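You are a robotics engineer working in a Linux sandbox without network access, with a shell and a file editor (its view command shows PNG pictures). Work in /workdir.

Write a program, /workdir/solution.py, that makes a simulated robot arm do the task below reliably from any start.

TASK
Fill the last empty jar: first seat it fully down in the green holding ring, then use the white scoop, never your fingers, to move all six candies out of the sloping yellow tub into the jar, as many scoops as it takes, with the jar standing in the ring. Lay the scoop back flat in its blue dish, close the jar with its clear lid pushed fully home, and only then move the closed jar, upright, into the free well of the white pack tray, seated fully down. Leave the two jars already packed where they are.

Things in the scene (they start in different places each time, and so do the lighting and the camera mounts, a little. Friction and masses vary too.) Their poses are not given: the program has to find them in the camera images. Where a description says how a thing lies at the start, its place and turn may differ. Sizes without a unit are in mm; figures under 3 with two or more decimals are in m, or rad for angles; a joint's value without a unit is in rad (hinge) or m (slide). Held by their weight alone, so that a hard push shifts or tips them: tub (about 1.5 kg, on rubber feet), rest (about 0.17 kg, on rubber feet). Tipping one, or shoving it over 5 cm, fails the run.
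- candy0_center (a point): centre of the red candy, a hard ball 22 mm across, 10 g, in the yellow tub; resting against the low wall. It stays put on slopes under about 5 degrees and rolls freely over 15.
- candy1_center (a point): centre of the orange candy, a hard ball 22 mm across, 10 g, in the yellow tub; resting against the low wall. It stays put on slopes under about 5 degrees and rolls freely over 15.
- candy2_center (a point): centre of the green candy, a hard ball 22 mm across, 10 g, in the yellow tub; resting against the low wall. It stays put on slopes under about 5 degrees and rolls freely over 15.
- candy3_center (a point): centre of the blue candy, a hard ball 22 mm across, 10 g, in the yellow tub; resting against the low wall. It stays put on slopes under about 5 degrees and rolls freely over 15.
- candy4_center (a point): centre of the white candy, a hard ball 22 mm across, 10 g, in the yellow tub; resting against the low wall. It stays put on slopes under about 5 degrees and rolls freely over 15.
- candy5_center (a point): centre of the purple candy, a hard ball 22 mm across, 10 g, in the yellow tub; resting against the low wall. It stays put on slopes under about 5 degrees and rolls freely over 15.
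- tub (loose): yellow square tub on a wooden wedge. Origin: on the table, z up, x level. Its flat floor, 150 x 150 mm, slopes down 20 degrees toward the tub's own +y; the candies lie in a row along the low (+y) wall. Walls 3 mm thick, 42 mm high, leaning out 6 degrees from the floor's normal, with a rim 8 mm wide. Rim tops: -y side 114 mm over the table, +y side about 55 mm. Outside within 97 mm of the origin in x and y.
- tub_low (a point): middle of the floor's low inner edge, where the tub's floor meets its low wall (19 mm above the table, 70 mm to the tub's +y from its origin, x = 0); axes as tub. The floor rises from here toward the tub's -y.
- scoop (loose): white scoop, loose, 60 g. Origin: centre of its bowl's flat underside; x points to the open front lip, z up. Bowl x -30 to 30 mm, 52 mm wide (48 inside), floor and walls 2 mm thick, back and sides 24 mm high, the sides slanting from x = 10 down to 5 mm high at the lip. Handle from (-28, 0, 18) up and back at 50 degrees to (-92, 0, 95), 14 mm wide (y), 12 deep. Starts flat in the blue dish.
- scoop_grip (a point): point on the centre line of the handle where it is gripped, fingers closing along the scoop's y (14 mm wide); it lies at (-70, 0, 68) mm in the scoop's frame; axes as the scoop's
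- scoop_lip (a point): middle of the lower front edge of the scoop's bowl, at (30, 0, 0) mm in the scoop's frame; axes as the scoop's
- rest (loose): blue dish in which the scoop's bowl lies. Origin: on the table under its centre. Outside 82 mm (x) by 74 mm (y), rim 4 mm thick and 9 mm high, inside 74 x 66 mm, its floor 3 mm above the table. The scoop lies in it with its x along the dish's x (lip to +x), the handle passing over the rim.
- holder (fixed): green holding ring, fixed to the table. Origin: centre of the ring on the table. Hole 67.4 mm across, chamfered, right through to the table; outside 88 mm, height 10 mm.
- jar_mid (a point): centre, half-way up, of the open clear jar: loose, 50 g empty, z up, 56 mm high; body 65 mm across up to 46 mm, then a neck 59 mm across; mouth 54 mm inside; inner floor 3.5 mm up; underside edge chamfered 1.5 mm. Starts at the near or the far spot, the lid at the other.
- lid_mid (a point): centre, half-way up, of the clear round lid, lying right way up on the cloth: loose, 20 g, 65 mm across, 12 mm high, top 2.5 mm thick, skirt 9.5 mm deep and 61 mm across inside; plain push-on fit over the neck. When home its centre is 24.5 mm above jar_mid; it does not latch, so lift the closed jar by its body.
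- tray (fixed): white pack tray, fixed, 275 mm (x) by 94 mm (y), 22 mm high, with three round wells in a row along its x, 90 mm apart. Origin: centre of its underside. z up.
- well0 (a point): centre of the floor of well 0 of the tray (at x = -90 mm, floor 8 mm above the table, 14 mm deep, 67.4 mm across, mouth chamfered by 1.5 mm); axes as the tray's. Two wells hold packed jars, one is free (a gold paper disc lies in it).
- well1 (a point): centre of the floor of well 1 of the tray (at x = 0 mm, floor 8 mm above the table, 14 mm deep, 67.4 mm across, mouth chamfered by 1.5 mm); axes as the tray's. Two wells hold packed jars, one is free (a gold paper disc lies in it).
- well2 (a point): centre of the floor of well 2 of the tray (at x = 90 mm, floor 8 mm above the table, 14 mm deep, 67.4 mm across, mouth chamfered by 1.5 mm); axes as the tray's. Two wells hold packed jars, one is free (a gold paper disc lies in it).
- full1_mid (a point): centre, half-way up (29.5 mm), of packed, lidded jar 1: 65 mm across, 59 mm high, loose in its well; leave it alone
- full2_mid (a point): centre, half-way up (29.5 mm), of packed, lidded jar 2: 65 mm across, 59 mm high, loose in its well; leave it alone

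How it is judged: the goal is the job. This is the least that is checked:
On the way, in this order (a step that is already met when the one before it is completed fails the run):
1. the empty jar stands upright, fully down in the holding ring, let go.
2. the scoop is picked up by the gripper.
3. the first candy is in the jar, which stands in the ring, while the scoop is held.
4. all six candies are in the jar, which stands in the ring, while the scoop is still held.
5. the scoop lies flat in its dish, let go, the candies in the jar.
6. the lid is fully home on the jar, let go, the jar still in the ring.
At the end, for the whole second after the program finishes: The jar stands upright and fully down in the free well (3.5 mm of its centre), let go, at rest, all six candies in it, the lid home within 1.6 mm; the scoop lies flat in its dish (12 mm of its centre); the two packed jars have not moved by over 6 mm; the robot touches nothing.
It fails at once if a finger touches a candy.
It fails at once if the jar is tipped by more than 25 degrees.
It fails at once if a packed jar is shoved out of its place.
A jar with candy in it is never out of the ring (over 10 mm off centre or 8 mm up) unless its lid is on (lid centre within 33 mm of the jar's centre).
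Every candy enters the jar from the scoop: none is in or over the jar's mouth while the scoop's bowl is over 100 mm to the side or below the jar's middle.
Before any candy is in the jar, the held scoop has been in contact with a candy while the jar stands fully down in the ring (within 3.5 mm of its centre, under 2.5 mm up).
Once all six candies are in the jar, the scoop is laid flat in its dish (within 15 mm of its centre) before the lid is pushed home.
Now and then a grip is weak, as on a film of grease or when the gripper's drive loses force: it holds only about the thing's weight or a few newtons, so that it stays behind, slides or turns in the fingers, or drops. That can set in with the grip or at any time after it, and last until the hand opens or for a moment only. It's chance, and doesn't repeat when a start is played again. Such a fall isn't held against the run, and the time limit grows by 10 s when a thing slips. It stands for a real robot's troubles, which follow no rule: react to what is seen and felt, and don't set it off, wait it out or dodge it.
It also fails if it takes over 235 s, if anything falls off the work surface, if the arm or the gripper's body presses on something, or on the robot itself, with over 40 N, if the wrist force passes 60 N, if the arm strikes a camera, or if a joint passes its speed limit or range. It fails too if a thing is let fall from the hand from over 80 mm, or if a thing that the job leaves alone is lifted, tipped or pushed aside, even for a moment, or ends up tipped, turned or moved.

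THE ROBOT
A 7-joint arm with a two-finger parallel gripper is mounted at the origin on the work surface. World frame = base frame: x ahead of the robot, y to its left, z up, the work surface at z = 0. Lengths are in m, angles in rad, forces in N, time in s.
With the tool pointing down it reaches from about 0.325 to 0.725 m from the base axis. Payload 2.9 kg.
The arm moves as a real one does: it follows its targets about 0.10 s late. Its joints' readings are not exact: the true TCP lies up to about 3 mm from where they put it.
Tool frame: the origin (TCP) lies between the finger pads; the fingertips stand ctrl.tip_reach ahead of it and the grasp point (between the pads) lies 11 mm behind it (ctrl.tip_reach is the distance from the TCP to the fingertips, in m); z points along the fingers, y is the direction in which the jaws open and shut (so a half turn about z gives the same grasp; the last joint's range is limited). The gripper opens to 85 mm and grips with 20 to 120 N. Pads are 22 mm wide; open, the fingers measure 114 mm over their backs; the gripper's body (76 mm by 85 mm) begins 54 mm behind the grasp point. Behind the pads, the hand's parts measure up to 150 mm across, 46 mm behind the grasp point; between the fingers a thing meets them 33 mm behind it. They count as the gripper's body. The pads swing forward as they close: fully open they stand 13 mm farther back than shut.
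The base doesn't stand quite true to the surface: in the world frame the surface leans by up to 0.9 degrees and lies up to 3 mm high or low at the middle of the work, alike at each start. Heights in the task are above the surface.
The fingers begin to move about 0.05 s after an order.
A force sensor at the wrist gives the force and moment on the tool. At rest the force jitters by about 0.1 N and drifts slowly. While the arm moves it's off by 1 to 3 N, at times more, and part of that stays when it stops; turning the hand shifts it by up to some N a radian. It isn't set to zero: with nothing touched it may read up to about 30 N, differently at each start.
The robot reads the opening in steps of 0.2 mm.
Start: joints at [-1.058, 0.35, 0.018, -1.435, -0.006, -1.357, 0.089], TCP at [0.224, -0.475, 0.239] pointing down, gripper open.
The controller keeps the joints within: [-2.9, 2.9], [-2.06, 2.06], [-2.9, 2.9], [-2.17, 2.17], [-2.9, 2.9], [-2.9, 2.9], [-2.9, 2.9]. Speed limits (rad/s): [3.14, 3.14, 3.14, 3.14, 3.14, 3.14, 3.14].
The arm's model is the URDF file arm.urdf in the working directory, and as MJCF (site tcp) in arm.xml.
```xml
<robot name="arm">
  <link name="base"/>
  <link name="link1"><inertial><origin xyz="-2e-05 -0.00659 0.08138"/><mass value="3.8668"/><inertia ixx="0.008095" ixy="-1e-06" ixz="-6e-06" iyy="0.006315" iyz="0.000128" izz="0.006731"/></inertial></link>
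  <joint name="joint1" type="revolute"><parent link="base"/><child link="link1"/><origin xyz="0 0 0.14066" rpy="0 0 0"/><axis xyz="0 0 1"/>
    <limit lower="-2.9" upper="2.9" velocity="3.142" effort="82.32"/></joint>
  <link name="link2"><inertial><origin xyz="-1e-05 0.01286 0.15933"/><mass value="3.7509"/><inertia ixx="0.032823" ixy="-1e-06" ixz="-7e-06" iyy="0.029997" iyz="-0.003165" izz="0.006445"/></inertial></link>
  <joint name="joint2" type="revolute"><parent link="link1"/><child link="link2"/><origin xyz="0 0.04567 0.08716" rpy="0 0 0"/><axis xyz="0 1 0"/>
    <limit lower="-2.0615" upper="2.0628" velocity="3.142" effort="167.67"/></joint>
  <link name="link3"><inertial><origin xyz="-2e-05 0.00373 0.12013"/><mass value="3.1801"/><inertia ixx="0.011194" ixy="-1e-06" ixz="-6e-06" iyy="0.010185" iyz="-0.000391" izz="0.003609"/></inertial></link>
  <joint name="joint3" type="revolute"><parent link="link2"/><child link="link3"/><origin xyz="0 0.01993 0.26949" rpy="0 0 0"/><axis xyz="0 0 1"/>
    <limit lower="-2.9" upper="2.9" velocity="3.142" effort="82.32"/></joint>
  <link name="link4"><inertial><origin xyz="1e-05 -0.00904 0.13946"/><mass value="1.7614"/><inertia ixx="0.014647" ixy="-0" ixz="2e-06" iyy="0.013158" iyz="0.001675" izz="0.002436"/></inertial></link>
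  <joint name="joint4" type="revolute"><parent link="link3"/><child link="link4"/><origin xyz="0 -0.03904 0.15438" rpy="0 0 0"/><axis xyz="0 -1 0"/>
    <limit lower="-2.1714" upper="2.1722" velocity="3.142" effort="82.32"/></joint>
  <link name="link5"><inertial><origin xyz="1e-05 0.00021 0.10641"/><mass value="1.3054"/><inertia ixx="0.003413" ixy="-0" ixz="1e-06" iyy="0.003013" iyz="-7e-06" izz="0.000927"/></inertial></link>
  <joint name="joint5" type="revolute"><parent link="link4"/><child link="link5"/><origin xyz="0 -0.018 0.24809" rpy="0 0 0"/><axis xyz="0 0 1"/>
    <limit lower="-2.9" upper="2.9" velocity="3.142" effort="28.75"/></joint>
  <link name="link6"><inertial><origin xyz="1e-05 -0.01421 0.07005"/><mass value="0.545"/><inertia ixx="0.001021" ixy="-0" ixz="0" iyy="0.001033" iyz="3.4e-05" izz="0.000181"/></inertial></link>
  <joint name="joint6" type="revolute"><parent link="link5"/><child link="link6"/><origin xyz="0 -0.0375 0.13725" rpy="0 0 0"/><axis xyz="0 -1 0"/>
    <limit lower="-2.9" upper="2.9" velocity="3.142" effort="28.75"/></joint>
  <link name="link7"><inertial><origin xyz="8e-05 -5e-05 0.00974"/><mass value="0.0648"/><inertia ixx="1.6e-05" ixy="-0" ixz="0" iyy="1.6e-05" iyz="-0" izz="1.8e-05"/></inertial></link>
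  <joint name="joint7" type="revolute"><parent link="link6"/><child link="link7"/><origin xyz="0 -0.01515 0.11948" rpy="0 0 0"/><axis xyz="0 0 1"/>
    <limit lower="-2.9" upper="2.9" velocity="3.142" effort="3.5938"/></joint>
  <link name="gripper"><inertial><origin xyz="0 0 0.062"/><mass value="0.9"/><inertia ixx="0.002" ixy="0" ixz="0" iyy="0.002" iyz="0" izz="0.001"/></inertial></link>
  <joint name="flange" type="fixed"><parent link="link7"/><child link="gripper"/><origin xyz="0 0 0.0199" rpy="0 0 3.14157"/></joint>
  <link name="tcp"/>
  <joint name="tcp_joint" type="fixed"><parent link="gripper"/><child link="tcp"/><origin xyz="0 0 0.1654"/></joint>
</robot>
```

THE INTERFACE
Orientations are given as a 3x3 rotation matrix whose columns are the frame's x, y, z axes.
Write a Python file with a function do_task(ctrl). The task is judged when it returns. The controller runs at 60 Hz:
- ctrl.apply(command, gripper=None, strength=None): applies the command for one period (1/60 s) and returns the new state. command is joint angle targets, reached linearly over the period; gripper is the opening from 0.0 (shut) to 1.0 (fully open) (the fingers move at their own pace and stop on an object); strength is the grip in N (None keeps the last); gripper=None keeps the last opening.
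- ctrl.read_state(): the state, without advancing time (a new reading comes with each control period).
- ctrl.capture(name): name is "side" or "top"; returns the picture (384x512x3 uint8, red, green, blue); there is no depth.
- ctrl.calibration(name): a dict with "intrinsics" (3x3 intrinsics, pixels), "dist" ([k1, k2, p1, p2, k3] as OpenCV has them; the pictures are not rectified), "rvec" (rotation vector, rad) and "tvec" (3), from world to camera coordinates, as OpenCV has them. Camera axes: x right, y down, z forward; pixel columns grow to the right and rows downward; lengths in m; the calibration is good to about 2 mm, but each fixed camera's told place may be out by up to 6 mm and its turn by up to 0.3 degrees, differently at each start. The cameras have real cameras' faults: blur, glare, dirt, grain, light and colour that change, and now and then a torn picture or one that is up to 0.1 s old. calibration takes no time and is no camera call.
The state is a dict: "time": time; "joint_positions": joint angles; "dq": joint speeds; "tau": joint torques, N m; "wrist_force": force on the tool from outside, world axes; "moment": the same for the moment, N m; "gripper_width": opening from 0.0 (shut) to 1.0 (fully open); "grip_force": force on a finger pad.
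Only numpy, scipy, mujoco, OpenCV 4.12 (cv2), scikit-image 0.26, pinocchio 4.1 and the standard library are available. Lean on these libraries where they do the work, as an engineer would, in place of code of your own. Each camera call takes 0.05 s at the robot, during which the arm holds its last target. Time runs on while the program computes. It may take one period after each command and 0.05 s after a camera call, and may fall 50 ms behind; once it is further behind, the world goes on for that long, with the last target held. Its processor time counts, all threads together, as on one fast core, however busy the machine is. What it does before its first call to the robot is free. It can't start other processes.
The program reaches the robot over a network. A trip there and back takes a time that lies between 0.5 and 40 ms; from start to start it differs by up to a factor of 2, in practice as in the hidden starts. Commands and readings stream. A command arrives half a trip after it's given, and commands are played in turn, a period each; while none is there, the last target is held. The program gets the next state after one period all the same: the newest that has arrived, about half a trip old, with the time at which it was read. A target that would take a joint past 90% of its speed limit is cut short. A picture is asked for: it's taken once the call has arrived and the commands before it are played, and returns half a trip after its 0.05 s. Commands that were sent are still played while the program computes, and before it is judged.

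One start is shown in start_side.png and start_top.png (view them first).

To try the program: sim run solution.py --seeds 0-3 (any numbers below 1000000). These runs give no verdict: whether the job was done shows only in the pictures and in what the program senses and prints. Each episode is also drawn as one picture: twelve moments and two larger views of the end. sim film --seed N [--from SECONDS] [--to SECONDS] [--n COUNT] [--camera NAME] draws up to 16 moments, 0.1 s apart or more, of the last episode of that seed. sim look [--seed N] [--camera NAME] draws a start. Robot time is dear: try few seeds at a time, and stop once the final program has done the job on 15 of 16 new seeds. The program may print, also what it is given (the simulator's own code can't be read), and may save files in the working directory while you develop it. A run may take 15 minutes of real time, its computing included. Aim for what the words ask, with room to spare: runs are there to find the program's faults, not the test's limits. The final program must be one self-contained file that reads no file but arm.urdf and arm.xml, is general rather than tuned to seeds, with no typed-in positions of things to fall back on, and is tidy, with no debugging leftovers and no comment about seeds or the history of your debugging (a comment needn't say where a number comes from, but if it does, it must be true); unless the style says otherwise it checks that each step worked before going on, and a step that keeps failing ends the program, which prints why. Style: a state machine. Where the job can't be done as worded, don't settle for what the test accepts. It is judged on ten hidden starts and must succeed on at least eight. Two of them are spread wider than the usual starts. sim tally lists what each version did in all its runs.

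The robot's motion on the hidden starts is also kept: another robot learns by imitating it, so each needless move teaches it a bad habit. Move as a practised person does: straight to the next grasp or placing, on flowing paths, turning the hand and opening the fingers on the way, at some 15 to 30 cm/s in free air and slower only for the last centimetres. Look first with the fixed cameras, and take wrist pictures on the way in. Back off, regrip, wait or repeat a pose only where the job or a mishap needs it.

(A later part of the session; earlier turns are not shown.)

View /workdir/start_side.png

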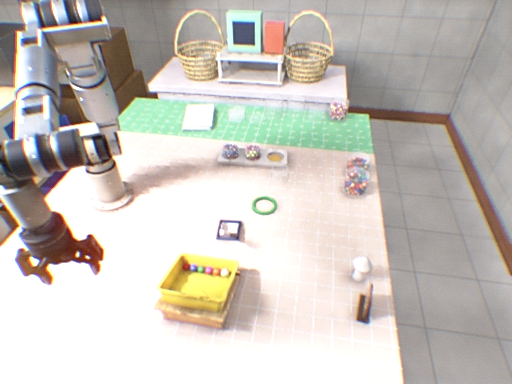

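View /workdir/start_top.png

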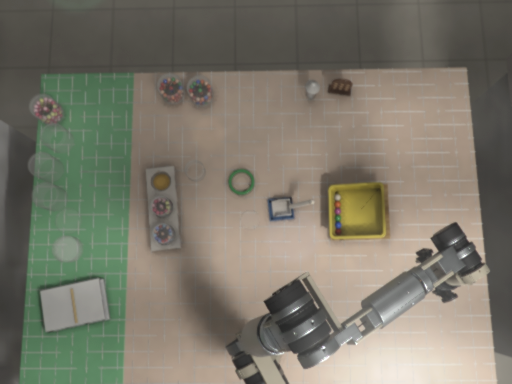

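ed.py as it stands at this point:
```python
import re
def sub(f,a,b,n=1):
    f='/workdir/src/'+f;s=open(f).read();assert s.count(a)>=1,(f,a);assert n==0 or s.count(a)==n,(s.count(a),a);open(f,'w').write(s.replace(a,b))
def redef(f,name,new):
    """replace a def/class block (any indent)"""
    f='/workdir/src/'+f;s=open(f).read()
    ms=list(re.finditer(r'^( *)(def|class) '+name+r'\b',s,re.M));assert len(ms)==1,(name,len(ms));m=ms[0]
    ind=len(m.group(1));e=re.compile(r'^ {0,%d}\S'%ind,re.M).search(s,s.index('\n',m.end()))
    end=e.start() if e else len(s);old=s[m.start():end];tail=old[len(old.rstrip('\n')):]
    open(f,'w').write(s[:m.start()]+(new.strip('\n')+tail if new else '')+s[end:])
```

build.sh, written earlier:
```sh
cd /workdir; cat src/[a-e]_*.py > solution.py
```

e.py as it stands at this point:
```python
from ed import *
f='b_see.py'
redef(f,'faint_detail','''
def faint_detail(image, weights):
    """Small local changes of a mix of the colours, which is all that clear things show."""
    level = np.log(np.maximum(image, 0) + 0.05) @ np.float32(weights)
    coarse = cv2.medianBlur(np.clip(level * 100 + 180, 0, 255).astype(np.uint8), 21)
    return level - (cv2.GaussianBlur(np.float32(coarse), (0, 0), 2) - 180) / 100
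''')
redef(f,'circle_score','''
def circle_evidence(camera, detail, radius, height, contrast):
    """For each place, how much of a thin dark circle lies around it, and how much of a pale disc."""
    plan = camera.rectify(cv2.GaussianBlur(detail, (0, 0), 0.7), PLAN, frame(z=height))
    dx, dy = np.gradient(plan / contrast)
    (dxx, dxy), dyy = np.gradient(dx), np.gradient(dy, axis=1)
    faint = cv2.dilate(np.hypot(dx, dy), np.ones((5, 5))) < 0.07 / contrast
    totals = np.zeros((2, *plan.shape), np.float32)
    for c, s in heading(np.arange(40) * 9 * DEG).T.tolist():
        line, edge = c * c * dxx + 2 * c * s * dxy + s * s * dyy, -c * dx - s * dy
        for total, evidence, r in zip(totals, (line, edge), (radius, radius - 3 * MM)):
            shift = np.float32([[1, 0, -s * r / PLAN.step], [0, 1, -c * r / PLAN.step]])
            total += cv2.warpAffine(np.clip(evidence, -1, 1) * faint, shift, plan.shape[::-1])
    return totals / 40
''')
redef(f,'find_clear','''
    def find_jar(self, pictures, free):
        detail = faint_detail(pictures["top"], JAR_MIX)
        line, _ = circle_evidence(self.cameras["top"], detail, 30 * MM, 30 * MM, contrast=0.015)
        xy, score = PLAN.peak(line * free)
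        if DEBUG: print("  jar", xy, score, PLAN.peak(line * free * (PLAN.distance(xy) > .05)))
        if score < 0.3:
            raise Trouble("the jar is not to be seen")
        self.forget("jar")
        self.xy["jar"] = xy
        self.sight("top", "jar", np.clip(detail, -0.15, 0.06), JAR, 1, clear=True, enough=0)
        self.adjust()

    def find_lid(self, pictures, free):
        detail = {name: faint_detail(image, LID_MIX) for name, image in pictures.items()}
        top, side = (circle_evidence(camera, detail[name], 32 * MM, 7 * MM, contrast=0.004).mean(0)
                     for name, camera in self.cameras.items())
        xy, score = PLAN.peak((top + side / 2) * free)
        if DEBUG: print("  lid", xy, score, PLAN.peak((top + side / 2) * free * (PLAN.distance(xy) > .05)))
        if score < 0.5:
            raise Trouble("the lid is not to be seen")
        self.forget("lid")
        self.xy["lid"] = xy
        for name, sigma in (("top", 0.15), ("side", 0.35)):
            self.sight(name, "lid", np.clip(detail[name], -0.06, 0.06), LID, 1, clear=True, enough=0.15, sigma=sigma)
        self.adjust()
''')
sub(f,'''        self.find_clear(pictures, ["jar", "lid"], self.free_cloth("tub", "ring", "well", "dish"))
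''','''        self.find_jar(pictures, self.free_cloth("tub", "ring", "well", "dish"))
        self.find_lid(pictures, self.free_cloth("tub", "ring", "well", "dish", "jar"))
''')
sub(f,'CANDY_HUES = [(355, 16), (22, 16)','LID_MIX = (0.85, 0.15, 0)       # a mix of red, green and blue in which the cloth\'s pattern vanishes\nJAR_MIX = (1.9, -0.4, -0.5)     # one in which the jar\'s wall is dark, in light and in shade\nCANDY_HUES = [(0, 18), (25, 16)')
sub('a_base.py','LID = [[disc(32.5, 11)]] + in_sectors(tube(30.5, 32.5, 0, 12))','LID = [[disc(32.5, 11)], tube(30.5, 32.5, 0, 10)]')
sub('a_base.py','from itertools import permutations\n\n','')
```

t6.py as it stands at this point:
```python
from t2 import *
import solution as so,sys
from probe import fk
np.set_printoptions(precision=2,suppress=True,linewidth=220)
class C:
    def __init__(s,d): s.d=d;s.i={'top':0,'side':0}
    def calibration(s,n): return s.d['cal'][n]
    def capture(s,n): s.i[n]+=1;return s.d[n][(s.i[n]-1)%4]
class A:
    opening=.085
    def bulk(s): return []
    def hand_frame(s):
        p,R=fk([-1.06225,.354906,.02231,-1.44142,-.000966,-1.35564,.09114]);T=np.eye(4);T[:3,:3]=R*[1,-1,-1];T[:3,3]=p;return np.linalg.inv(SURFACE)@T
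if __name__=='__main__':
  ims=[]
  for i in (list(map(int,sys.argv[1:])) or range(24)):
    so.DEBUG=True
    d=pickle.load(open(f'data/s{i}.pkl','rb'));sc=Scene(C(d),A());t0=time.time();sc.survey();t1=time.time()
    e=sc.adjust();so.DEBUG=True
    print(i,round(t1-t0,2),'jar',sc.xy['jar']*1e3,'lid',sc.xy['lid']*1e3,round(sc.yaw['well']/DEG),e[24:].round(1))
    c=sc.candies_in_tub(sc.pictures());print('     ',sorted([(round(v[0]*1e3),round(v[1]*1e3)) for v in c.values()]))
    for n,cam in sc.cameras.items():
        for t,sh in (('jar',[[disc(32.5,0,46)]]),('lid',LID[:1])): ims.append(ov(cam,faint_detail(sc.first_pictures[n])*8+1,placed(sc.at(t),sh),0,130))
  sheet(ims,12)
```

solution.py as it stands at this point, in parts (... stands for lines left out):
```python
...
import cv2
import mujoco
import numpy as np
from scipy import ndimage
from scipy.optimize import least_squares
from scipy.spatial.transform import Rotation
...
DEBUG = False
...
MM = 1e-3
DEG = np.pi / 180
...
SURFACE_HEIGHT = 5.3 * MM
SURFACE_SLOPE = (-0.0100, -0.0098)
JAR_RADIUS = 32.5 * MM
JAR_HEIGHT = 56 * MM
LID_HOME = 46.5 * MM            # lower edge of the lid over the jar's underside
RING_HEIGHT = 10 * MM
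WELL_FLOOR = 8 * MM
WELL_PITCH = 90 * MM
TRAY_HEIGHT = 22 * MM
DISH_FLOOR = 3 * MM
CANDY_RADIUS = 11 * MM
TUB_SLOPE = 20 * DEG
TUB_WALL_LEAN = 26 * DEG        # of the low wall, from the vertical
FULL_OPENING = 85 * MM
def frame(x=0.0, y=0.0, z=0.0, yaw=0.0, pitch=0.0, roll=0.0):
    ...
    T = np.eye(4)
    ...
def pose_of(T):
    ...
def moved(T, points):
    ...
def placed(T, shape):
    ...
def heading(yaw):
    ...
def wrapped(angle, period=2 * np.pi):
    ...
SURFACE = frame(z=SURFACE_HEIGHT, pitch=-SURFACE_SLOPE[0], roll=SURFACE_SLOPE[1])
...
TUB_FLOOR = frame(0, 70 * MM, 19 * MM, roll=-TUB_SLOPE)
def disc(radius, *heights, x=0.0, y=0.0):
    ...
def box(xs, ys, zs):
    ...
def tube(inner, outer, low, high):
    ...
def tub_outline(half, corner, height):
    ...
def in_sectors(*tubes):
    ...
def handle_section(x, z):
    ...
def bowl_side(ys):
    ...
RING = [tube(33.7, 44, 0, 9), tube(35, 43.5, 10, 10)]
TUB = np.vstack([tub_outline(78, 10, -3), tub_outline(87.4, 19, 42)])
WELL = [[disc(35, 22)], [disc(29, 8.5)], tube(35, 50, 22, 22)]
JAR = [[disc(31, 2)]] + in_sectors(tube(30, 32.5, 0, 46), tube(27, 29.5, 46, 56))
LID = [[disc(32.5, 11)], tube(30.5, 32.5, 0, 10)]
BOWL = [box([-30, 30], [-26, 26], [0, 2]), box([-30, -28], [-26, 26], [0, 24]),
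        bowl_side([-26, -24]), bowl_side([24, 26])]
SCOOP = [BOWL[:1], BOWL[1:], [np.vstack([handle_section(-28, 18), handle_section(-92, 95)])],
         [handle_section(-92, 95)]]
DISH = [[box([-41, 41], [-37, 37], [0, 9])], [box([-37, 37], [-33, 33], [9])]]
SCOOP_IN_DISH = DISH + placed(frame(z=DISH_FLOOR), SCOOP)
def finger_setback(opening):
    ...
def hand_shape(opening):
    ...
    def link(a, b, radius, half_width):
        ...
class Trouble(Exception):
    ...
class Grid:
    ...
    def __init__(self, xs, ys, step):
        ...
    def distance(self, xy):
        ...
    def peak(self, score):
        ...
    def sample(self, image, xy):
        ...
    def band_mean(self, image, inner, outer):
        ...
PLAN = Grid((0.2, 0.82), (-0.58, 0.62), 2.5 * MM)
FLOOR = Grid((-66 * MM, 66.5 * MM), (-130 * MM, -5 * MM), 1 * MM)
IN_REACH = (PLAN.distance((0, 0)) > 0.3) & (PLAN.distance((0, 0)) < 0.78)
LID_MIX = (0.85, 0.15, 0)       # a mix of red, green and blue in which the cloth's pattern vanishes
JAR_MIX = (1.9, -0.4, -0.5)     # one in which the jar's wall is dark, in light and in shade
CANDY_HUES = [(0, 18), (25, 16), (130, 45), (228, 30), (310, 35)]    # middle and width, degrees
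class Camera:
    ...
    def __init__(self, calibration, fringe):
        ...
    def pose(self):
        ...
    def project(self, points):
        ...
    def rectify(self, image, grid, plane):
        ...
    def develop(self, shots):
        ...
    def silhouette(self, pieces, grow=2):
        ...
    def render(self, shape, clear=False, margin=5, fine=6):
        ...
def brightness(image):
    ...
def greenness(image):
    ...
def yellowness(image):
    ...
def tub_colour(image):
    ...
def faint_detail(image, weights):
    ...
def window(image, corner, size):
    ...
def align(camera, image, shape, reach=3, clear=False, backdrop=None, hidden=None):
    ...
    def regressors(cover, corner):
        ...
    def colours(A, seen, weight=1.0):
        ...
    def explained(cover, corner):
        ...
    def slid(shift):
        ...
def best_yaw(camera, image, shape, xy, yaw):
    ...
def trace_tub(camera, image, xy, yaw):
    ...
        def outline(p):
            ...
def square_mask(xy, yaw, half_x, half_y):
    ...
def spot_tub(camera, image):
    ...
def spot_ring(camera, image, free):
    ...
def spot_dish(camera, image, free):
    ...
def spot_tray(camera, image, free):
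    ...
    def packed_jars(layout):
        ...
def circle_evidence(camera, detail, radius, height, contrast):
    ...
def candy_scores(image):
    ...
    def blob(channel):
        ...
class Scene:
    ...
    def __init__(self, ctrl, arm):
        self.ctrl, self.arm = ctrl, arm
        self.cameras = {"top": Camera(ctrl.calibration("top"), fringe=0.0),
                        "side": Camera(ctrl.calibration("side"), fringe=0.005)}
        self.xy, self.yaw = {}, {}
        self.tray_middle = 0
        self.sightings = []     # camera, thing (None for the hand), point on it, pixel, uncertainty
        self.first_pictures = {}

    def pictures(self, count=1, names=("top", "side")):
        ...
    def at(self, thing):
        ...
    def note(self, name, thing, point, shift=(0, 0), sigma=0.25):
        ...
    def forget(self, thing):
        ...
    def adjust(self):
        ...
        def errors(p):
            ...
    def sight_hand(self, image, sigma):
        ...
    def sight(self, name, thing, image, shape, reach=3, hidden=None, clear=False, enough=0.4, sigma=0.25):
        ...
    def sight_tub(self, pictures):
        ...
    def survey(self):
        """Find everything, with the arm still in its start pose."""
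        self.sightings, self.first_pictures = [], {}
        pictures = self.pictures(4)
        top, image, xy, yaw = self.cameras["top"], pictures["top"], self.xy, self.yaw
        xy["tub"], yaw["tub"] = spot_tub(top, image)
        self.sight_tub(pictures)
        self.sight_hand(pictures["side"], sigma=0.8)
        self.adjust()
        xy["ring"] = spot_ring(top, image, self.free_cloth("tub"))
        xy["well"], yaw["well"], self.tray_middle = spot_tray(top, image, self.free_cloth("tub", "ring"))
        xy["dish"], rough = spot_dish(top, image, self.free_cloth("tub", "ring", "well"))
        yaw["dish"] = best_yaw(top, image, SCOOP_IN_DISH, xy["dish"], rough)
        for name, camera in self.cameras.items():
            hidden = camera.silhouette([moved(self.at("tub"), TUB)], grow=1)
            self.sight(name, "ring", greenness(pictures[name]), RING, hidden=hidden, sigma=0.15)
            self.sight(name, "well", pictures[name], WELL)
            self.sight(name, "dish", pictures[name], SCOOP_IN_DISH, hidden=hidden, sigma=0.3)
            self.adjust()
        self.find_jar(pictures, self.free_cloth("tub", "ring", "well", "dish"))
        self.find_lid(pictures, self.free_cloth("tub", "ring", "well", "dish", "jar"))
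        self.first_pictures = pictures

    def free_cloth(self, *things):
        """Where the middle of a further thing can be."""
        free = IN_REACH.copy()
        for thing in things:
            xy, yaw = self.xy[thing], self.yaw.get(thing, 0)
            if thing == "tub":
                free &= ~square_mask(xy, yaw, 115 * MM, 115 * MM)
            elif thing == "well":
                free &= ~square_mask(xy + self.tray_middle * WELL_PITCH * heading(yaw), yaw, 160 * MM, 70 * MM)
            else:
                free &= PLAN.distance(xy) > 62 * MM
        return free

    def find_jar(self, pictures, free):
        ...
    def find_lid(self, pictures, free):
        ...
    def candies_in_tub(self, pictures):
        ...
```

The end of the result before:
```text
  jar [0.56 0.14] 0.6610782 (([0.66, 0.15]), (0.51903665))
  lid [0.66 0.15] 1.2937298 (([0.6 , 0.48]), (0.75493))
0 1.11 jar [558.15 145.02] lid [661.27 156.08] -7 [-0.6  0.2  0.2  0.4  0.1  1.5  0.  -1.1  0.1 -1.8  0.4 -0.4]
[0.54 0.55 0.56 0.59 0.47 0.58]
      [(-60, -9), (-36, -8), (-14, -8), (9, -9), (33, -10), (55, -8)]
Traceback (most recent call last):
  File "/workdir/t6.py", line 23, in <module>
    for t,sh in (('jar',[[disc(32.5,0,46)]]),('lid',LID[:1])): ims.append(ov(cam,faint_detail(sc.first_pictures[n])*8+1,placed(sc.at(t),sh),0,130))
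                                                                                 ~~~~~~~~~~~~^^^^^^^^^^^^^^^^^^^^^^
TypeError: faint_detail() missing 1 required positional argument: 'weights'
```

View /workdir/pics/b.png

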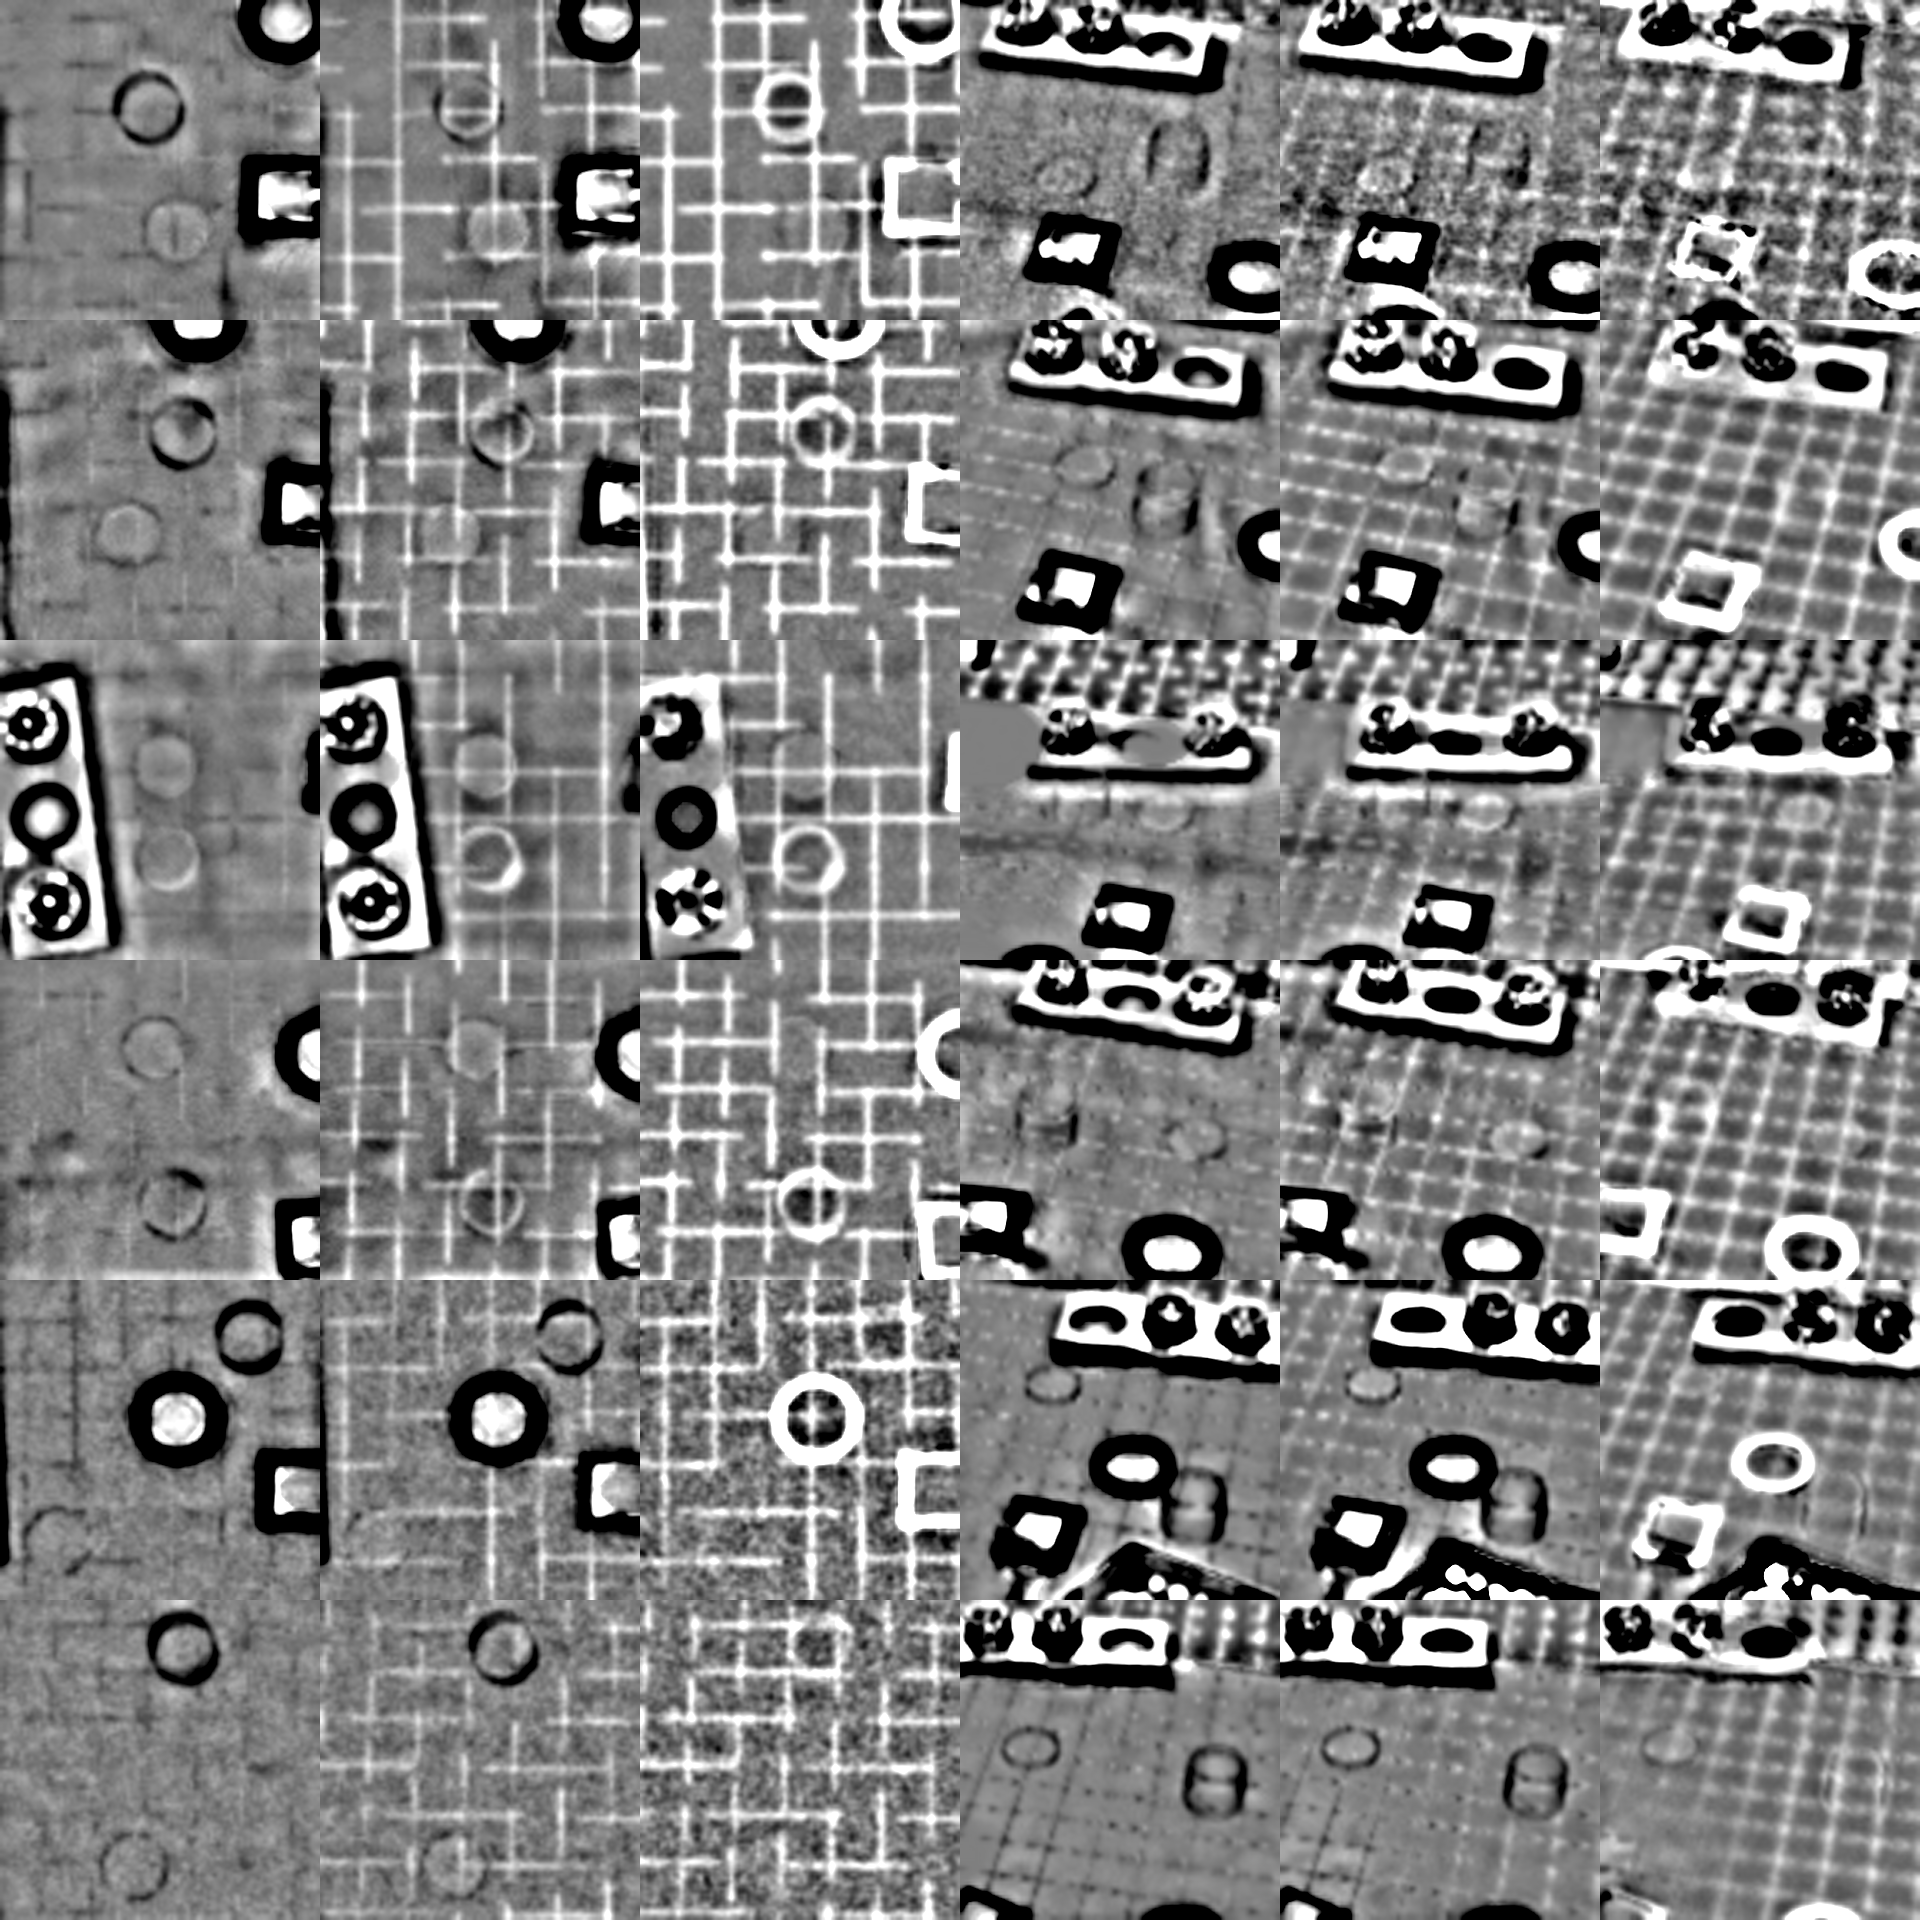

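```bash
cd /workdir; cat > e.py <<'E'
from ed import *
f='b_see.py'
sub(f,'''        line, _ = circle_evidence(self.cameras["top"], detail, 30 * MM, 30 * MM, contrast=0.015)''','''        line, _ = circle_evidence(self.cameras["top"], cv2.GaussianBlur(detail, (0, 0), 1.1),
                                  30 * MM, 30 * MM, contrast=0.008)''')
sub(f,'''        self.find_jar(pictures, self.free_cloth("tub", "ring", "well", "dish"))
''','''        green = top.rectify(greenness(image), PLAN, frame()) > 0.08
        self.cloth = IN_REACH & (PLAN.band_mean(green, 0, 50 * MM) < 0.5)   # not the mat with the spare jars
        self.find_jar(pictures, self.free_cloth("tub", "ring", "well", "dish"))
''')
sub(f,'free = IN_REACH.copy()','free = self.cloth.copy()')
sub(f,'self.sightings, self.first_pictures = [], {}','self.sightings, self.first_pictures, self.cloth = [], {}, IN_REACH')
sub(f,'        self.tray_middle = 0\n','        self.tray_middle, self.cloth = 0, IN_REACH\n')
E
python3 e.py; sh build.sh; sed -i 's/faint_detail(sc.first_pictures\[n\])/faint_detail(sc.first_pictures[n],JAR_MIX if (t,n)==("jar","top") else LID_MIX)/' t6.py;  export OMP_NUM_THREADS=1 OPENBLAS_NUM_THREADS=1; python3 t6.py | sed 's/array//g; s/np.float32//g' | paste - - - - - | cut -c1-330
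```

```text
  jar [0.56 0.14] 0.7843561 (([0.36, 0.41]), (0.51473385))	  lid [0.66 0.15] 1.2937298 (([0.24, 0.56]), (0.59853196))	0 0.91 jar [558.15 145.02] lid [661.27 156.08] -7 [-0.6  0.2  0.2  0.4  0.1  1.5  0.  -1.1  0.1 -1.8  0.4 -0.4]	[0.54 0.55 0.56 0.59 0.47 0.58]	      [(-60, -9), (-36, -8), (-14, -8), (9, -9), (33, -10), (55, -8)
  jar [0.55 0.16] 0.9966604 (([0.56, 0.21]), (0.43190747))	  lid [0.4  0.21] 1.2370324 (([0.65, 0.42]), (0.63873565))	1 0.87 jar [546.23 161.41] lid [397.14 209.08] 4 [-1.4  1.6 -0.1  0.3 -0.  -1.  -0.2 -0.   0.6 -0.2  0.8  1.1]	[0.51 0.57 0.48 0.56 0.49 0.51]	      [(-63, -7), (-38, -8), (-18, -7), (4, -10), (29, -10), (54, -10
  jar [0.68 0.16] 0.9973153 (([ 0.44, -0.17]), (0.58872825))	  lid [0.55 0.07] 1.3627028 (([ 0.4 , -0.48]), (0.706391))	2 0.87 jar [678.64 165.99] lid [544.66  68.33] 10 [-1.2  0.9 -0.6  0.5 -0.2 -0.4 -0.  -0.2  0.8 -0.2  0.9  0.2]	[0.48 0.57 0.48 0.55 0.51 0.53]	      [(-61, -8), (-36, -7), (-14, -8), (10, -9), (33, -8), (56, -
  jar [0.4  0.22] 0.9965247 (([ 0.62, -0.42]), (0.4409004))	  lid [0.61 0.13] 1.2595222 (([0.52, 0.41]), (0.6117424))	3 0.86 jar [402.51 220.21] lid [608.11 133.92] -3 [ 0.4  1.9 -0.1  0.8 -0.3 -0.6 -0.4 -0.8 -0.  -0.3  0.8  1. ]	[0.44 0.58 0.52 0.52 0.43 0.53]	      [(-60, -9), (-34, -9), (-13, -9), (11, -8), (33, -8), (58, -10
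  jar [0.59 0.12] 0.99386895 (([0.31, 0.58]), (0.49525824))	  lid [0.47 0.09] 1.3273046 (([ 0.58, -0.05]), (0.8504299))	4 0.84 jar [591.26 119.36] lid [469.7   92.83] 2 [-0.3 -0.9  0.2  0.3 -0.6  1.   0.5 -0.7  0.5  0.1  0.4 -0.6]	[0.45 0.57 0.47 0.53 0.48 0.58]	      [(-60, -11), (-39, -11), (-16, -11), (10, -10), (36, -11), (5
  jar [0.62 0.17] 0.9823729 (([ 0.52, -0.42]), (0.47059292))	  lid [0.53 0.04] 0.86643547 (([ 0.44, -0.27]), (0.62607664))	5 0.84 jar [623.08 170.21] lid [532.86  44.04] 7 [-1.1  2.1  0.2  0.6 -0.2 -0.2  0.   0.6  1.9 -3.5]	[0.48 0.56 0.42 0.5  0.35 0.5 ]	      [(-64, -9), (-41, -12), (-20, -10), (4, -12), (28, -11), (52, -10)]
  jar [0.47 0.11] 0.98332393 (([0.52, 0.22]), (0.5083533))	  lid [0.6  0.19] 1.342167 (([ 0.65, -0.33]), (0.8154322))	6 1.22 jar [473.82 108.74] lid [595.5  189.57] 12 [-0.   0.9 -0.2  0.9 -0.4  0.7  0.9 -2.   0.1 -0.7 -0.1 -0.4]	[0.47 0.56 0.55 0.53 0.47 0.6 ]	      [(-57, -11), (-37, -11), (-15, -12), (7, -10), (31, -11), (54,
  jar [0.67 0.05] 0.9943798 (([0.34, 0.58]), (0.47385493))	  lid [0.45 0.1 ] 1.3235182 (([ 0.42, -0.33]), (0.67837936))	7 1.21 jar [673.04  55.36] lid [453.79  98.13] -2 [-0.1  1.2 -0.   0.6  0.  -0.3 -0.4 -0.8  0.4  0.1  0.1  0.3]	[0.5  0.6  0.51 0.49 0.45 0.53]	      [(-57, -8), (-35, -9), (-13, -9), (14, -7), (35, -8), (59, -
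  jar [0.57 0.05] 0.87606657 (([0.56, 0.36]), (0.5382946))	  lid [0.47 0.1 ] 1.3220601 (([0.57, 0.2 ]), (0.7945601))	8 1.09 jar [571.47  51.6 ] lid [474.1  103.74] 7 [-0.3  0.2  0.2  0.4 -0.3  0.3  0.9 -1.  -0.2 -0.1  0.2 -0. ]	[0.46 0.58 0.56 0.52 0.48 0.58]	      [(-61, -12), (-37, -12), (-16, -11), (8, -12), (32, -11), (51, -
  jar [0.66 0.16] 0.98766834 (([ 0.42, -0.21]), (0.5377323))	  lid [0.44 0.2 ] 1.38414 (([ 0.59, -0.46]), (0.6822082))	9 1.04 jar [658.14 161.54] lid [441.05 203.71] 10 [-0.5  0.6 -0.3  0.6  0.2 -0.   0.4  0.1 -0.2 -1.8  0.2  0.4]	[0.5  0.57 0.56 0.53 0.43 0.51]	      [(-60, -9), (-39, -10), (-16, -9), (8, -9), (30, -7), (53, -7
  jar [0.45 0.12] 0.983609 (([0.66, 0.02]), (0.61616564))	  lid [0.66 0.02] 1.4645532 (([ 0.24, -0.2 ]), (0.69866157))	10 1.06 jar [449.   126.75] lid [662.61  19.69] 0 [-0.1  0.3  0.   1.4 -0.3  0.5  0.3 -0.6  0.  -1.   0.3 -0.1]	[0.55 0.56 0.34 0.29 0.35 0.59]	      [(-59, -8), (-39, -8), (-16, -9), (5, -9), (30, -8), (53, -8)
  jar [0.66 0.35] 0.48078436 (([0.38, 0.39]), (0.4689397))	  lid [0.55 0.21] 1.0624062 (([0.61, 0.26]), (0.80315167))	11 1.01 jar [659.53 354.75] lid [548.8  213.77] 9 [ 0.   1.1  0.4  0.3 -0.5 -2.8  0.8  0.4 -0.2  0.7  0.2  1.3]	[0.49 0.55 0.48 0.54 0.19 0.57]	      [(-41, -11), (-14, -10), (6, -10), (32, -9), (55, -11)]
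  jar [0.64 0.2 ] 0.9986471 (([0.34, 0.58]), (0.45973974))	  lid [0.56 0.24] 1.2596623 (([0.6 , 0.39]), (0.6713543))	12 0.97 jar [643.82 206.52] lid [554.16 243.03] 10 [-1.   0.9 -0.2  1.1  0.1 -1.   0.5  0.   0.1  0.1  0.4  0.6]	[0.47 0.56 0.53 0.54 0.49 0.61]	      [(-59, -12), (-36, -13), (-13, -12), (11, -12), (34, -11), (55
  jar [0.62 0.01] 0.95174044 (([0.42, 0.2 ]), (0.54587615))	  lid [0.42 0.21] 1.2305844 (([ 0.49, -0.19]), (0.85043097))	13 0.98 jar [617.58  15.7 ] lid [419.04 208.71] 0 [-0.5  0.6 -0.2  0.6  0.  -2.5 -0.   0.7  0.4  0.4  0.4  0.9]	[0.42 0.54 0.36 0.49 0.45 0.49]	      [(-62, -10), (-38, -7), (-17, -8), (8, -9), (30, -7), (51, 
  jar [0.66 0.15] 0.9981555 (([ 0.52, -0.12]), (0.5333025))	  lid [0.5  0.17] 1.254332 (([0.53, 0.31]), (0.6801568))	14 1.14 jar [661.92 156.46] lid [502.65 172.75] 0 [ 0.1  1.  -0.1 -0.1 -0.4 -1.3  0.2  0.2  0.1  0.1  0.5  1.1]	[0.49 0.59 0.55 0.54 0.45 0.58]	      [(-57, -11), (-35, -10), (-10, -10), (11, -11), (36, -11), (58,
  jar [0.48 0.09] 0.97240007 (([0.57, 0.07]), (0.60503703))	  lid [0.58 0.07] 1.3531914 (([0.34, 0.59]), (0.64480937))	15 1.15 jar [476.99  90.22] lid [578.1   72.39] 10 [-0.8  1.1 -0.2  0.4 -0.1 -1.5  0.5 -0.2  0.1  0.6  0.4  1.2]	[0.38 0.58 0.47 0.55 0.45 0.58]	      [(-61, -11), (-35, -11), (-11, -11), (10, -11), (34, -12), (
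  jar [0.58 0.11] 0.99378574 (([0.7 , 0.07]), (0.5631397))	  lid [0.71 0.08] 1.2706137 (([0.57, 0.18]), (0.7342565))	16 1.15 jar [581.98 115.29] lid [706.19  76.65] 6 [-0.5  1.3  0.2 -0.5 -0.2 -1.6  0.3 -0.1  0.   0.3  0.5  2.8]	[0.47 0.55 0.47 0.54 0.43 0.58]	      [(-60, -11), (-38, -11), (-16, -10), (9, -11), (34, -10), (55, 
  jar [0.49 0.19] 0.9842969 (([0.29, 0.44]), (0.56785834))	  lid [0.66 0.06] 1.4449521 (([0.48, 0.39]), (0.6673069))	17 1.13 jar [494.63 189.61] lid [658.54  59.54] 2 [-0.6  1.4  0.5  1.3 -0.  -0.7  0.1  0.   0.  -1.2  0.4  1.2]	[0.39 0.58 0.44 0.39 0.43 0.48]	      [(-62, -8), (-39, -8), (-16, -8), (7, -8), (30, -8), (55, -9)]
  jar [0.59 0.16] 0.9758034 (([0.32, 0.36]), (0.41760626))	  lid [0.45 0.09] 0.9369749 (([ 0.54, -0.16]), (0.67617714))	18 0.94 jar [590.9  165.98] lid [448.68  86.52] 2 [-0.7  0.1 -0.3  1.   0.3 -1.4  0.7  0.9 -0.5  0.9]	[0.5  0.56 0.53 0.54 0.41 0.45]	      [(-60, -13), (-37, -11), (-15, -11), (10, -11), (35, -12), (60, -10)]
  jar [0.59 0.1 ] 0.98945206 (([0.37, 0.26]), (0.5053549))	  lid [0.51 0.02] 1.1798764 (([0.56, 0.2 ]), (0.6675876))	19 0.99 jar [587.37 103.24] lid [507.24  20.24] 2 [-0.7  0.9 -0.9  0.3 -0.  -1.2 -0.   0.1  0.3 -0.1  1.1  1.8]	[0.45 0.58 0.47 0.5  0.45 0.6 ]	      [(-61, -11), (-40, -12), (-16, -11), (8, -11), (28, -12), (55, 
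  jar [0.47 0.1 ] 0.8765491 (([0.63, 0.12]), (0.5060765))	  lid [0.63 0.12] 1.3256531 (([ 0.5 , -0.13]), (0.7614937))	20 0.93 jar [468.72 100.78] lid [633.93 125.4 ] -3 [-0.2  1.1 -0.1 -0.  -0.2 -0.3 -0.  -0.6 -0.2 -0.2  1.4  0.5]	[0.45 0.61 0.5  0.55 0.49 0.36]	      [(-58, -7), (-38, -10), (-14, -10), (8, -9), (31, -11), (57, 
  jar [0.57 0.2 ] 0.9969653 (([0.47, 0.24]), (0.62381446))	  lid [0.48 0.25] 1.226243 (([ 0.32, -0.27]), (0.769487))	21 0.92 jar [573.35 205.16] lid [474.67 246.92] 6 [ 0.3  0.1 -0.2  0.7 -0.5  0.6  0.1 -1.   0.  -0.7  1.2 -0.2]	[0.4  0.6  0.49 0.5  0.44 0.57]	      [(-58, -10), (-34, -10), (-10, -9), (14, -9), (36, -8), (61, -1
  jar [0.42 0.19] 0.99321496 (([0.62, 0.17]), (0.6169516))	  lid [0.63 0.18] 1.3639306 (([ 0.52, -0.27]), (0.60221344))	22 0.79 jar [423.32 187.14] lid [627.6 178. ] 9 [-0.4  0.2  0.6  0.5 -0.5  0.7  0.4 -0.5  0.4 -1.4  0.5  0.1]	[0.56 0.57 0.56 0.61 0.51 0.58]	      [(-59, -8), (-37, -7), (-14, -8), (9, -8), (33, -8), (58, -8)]
  jar [0.54 0.09] 0.9813179 (([0.26, 0.41]), (0.51663864))	  lid [0.68 0.01] 1.402834 (([ 0.28, -0.3 ]), (0.6806199))	23 0.89 jar [536.15  89.93] lid [676.07  15.33] -2 [-0.6  0.8  0.7  0.3  0.  -1.6  0.4  0.4 -0.5  0.4  0.7  0.7]	[0.48 0.57 0.35 0.52 0.44 0.57]	      [(-60, -9), (-37, -10), (-13, -9), (7, -9), (32, -10), (61, -
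```

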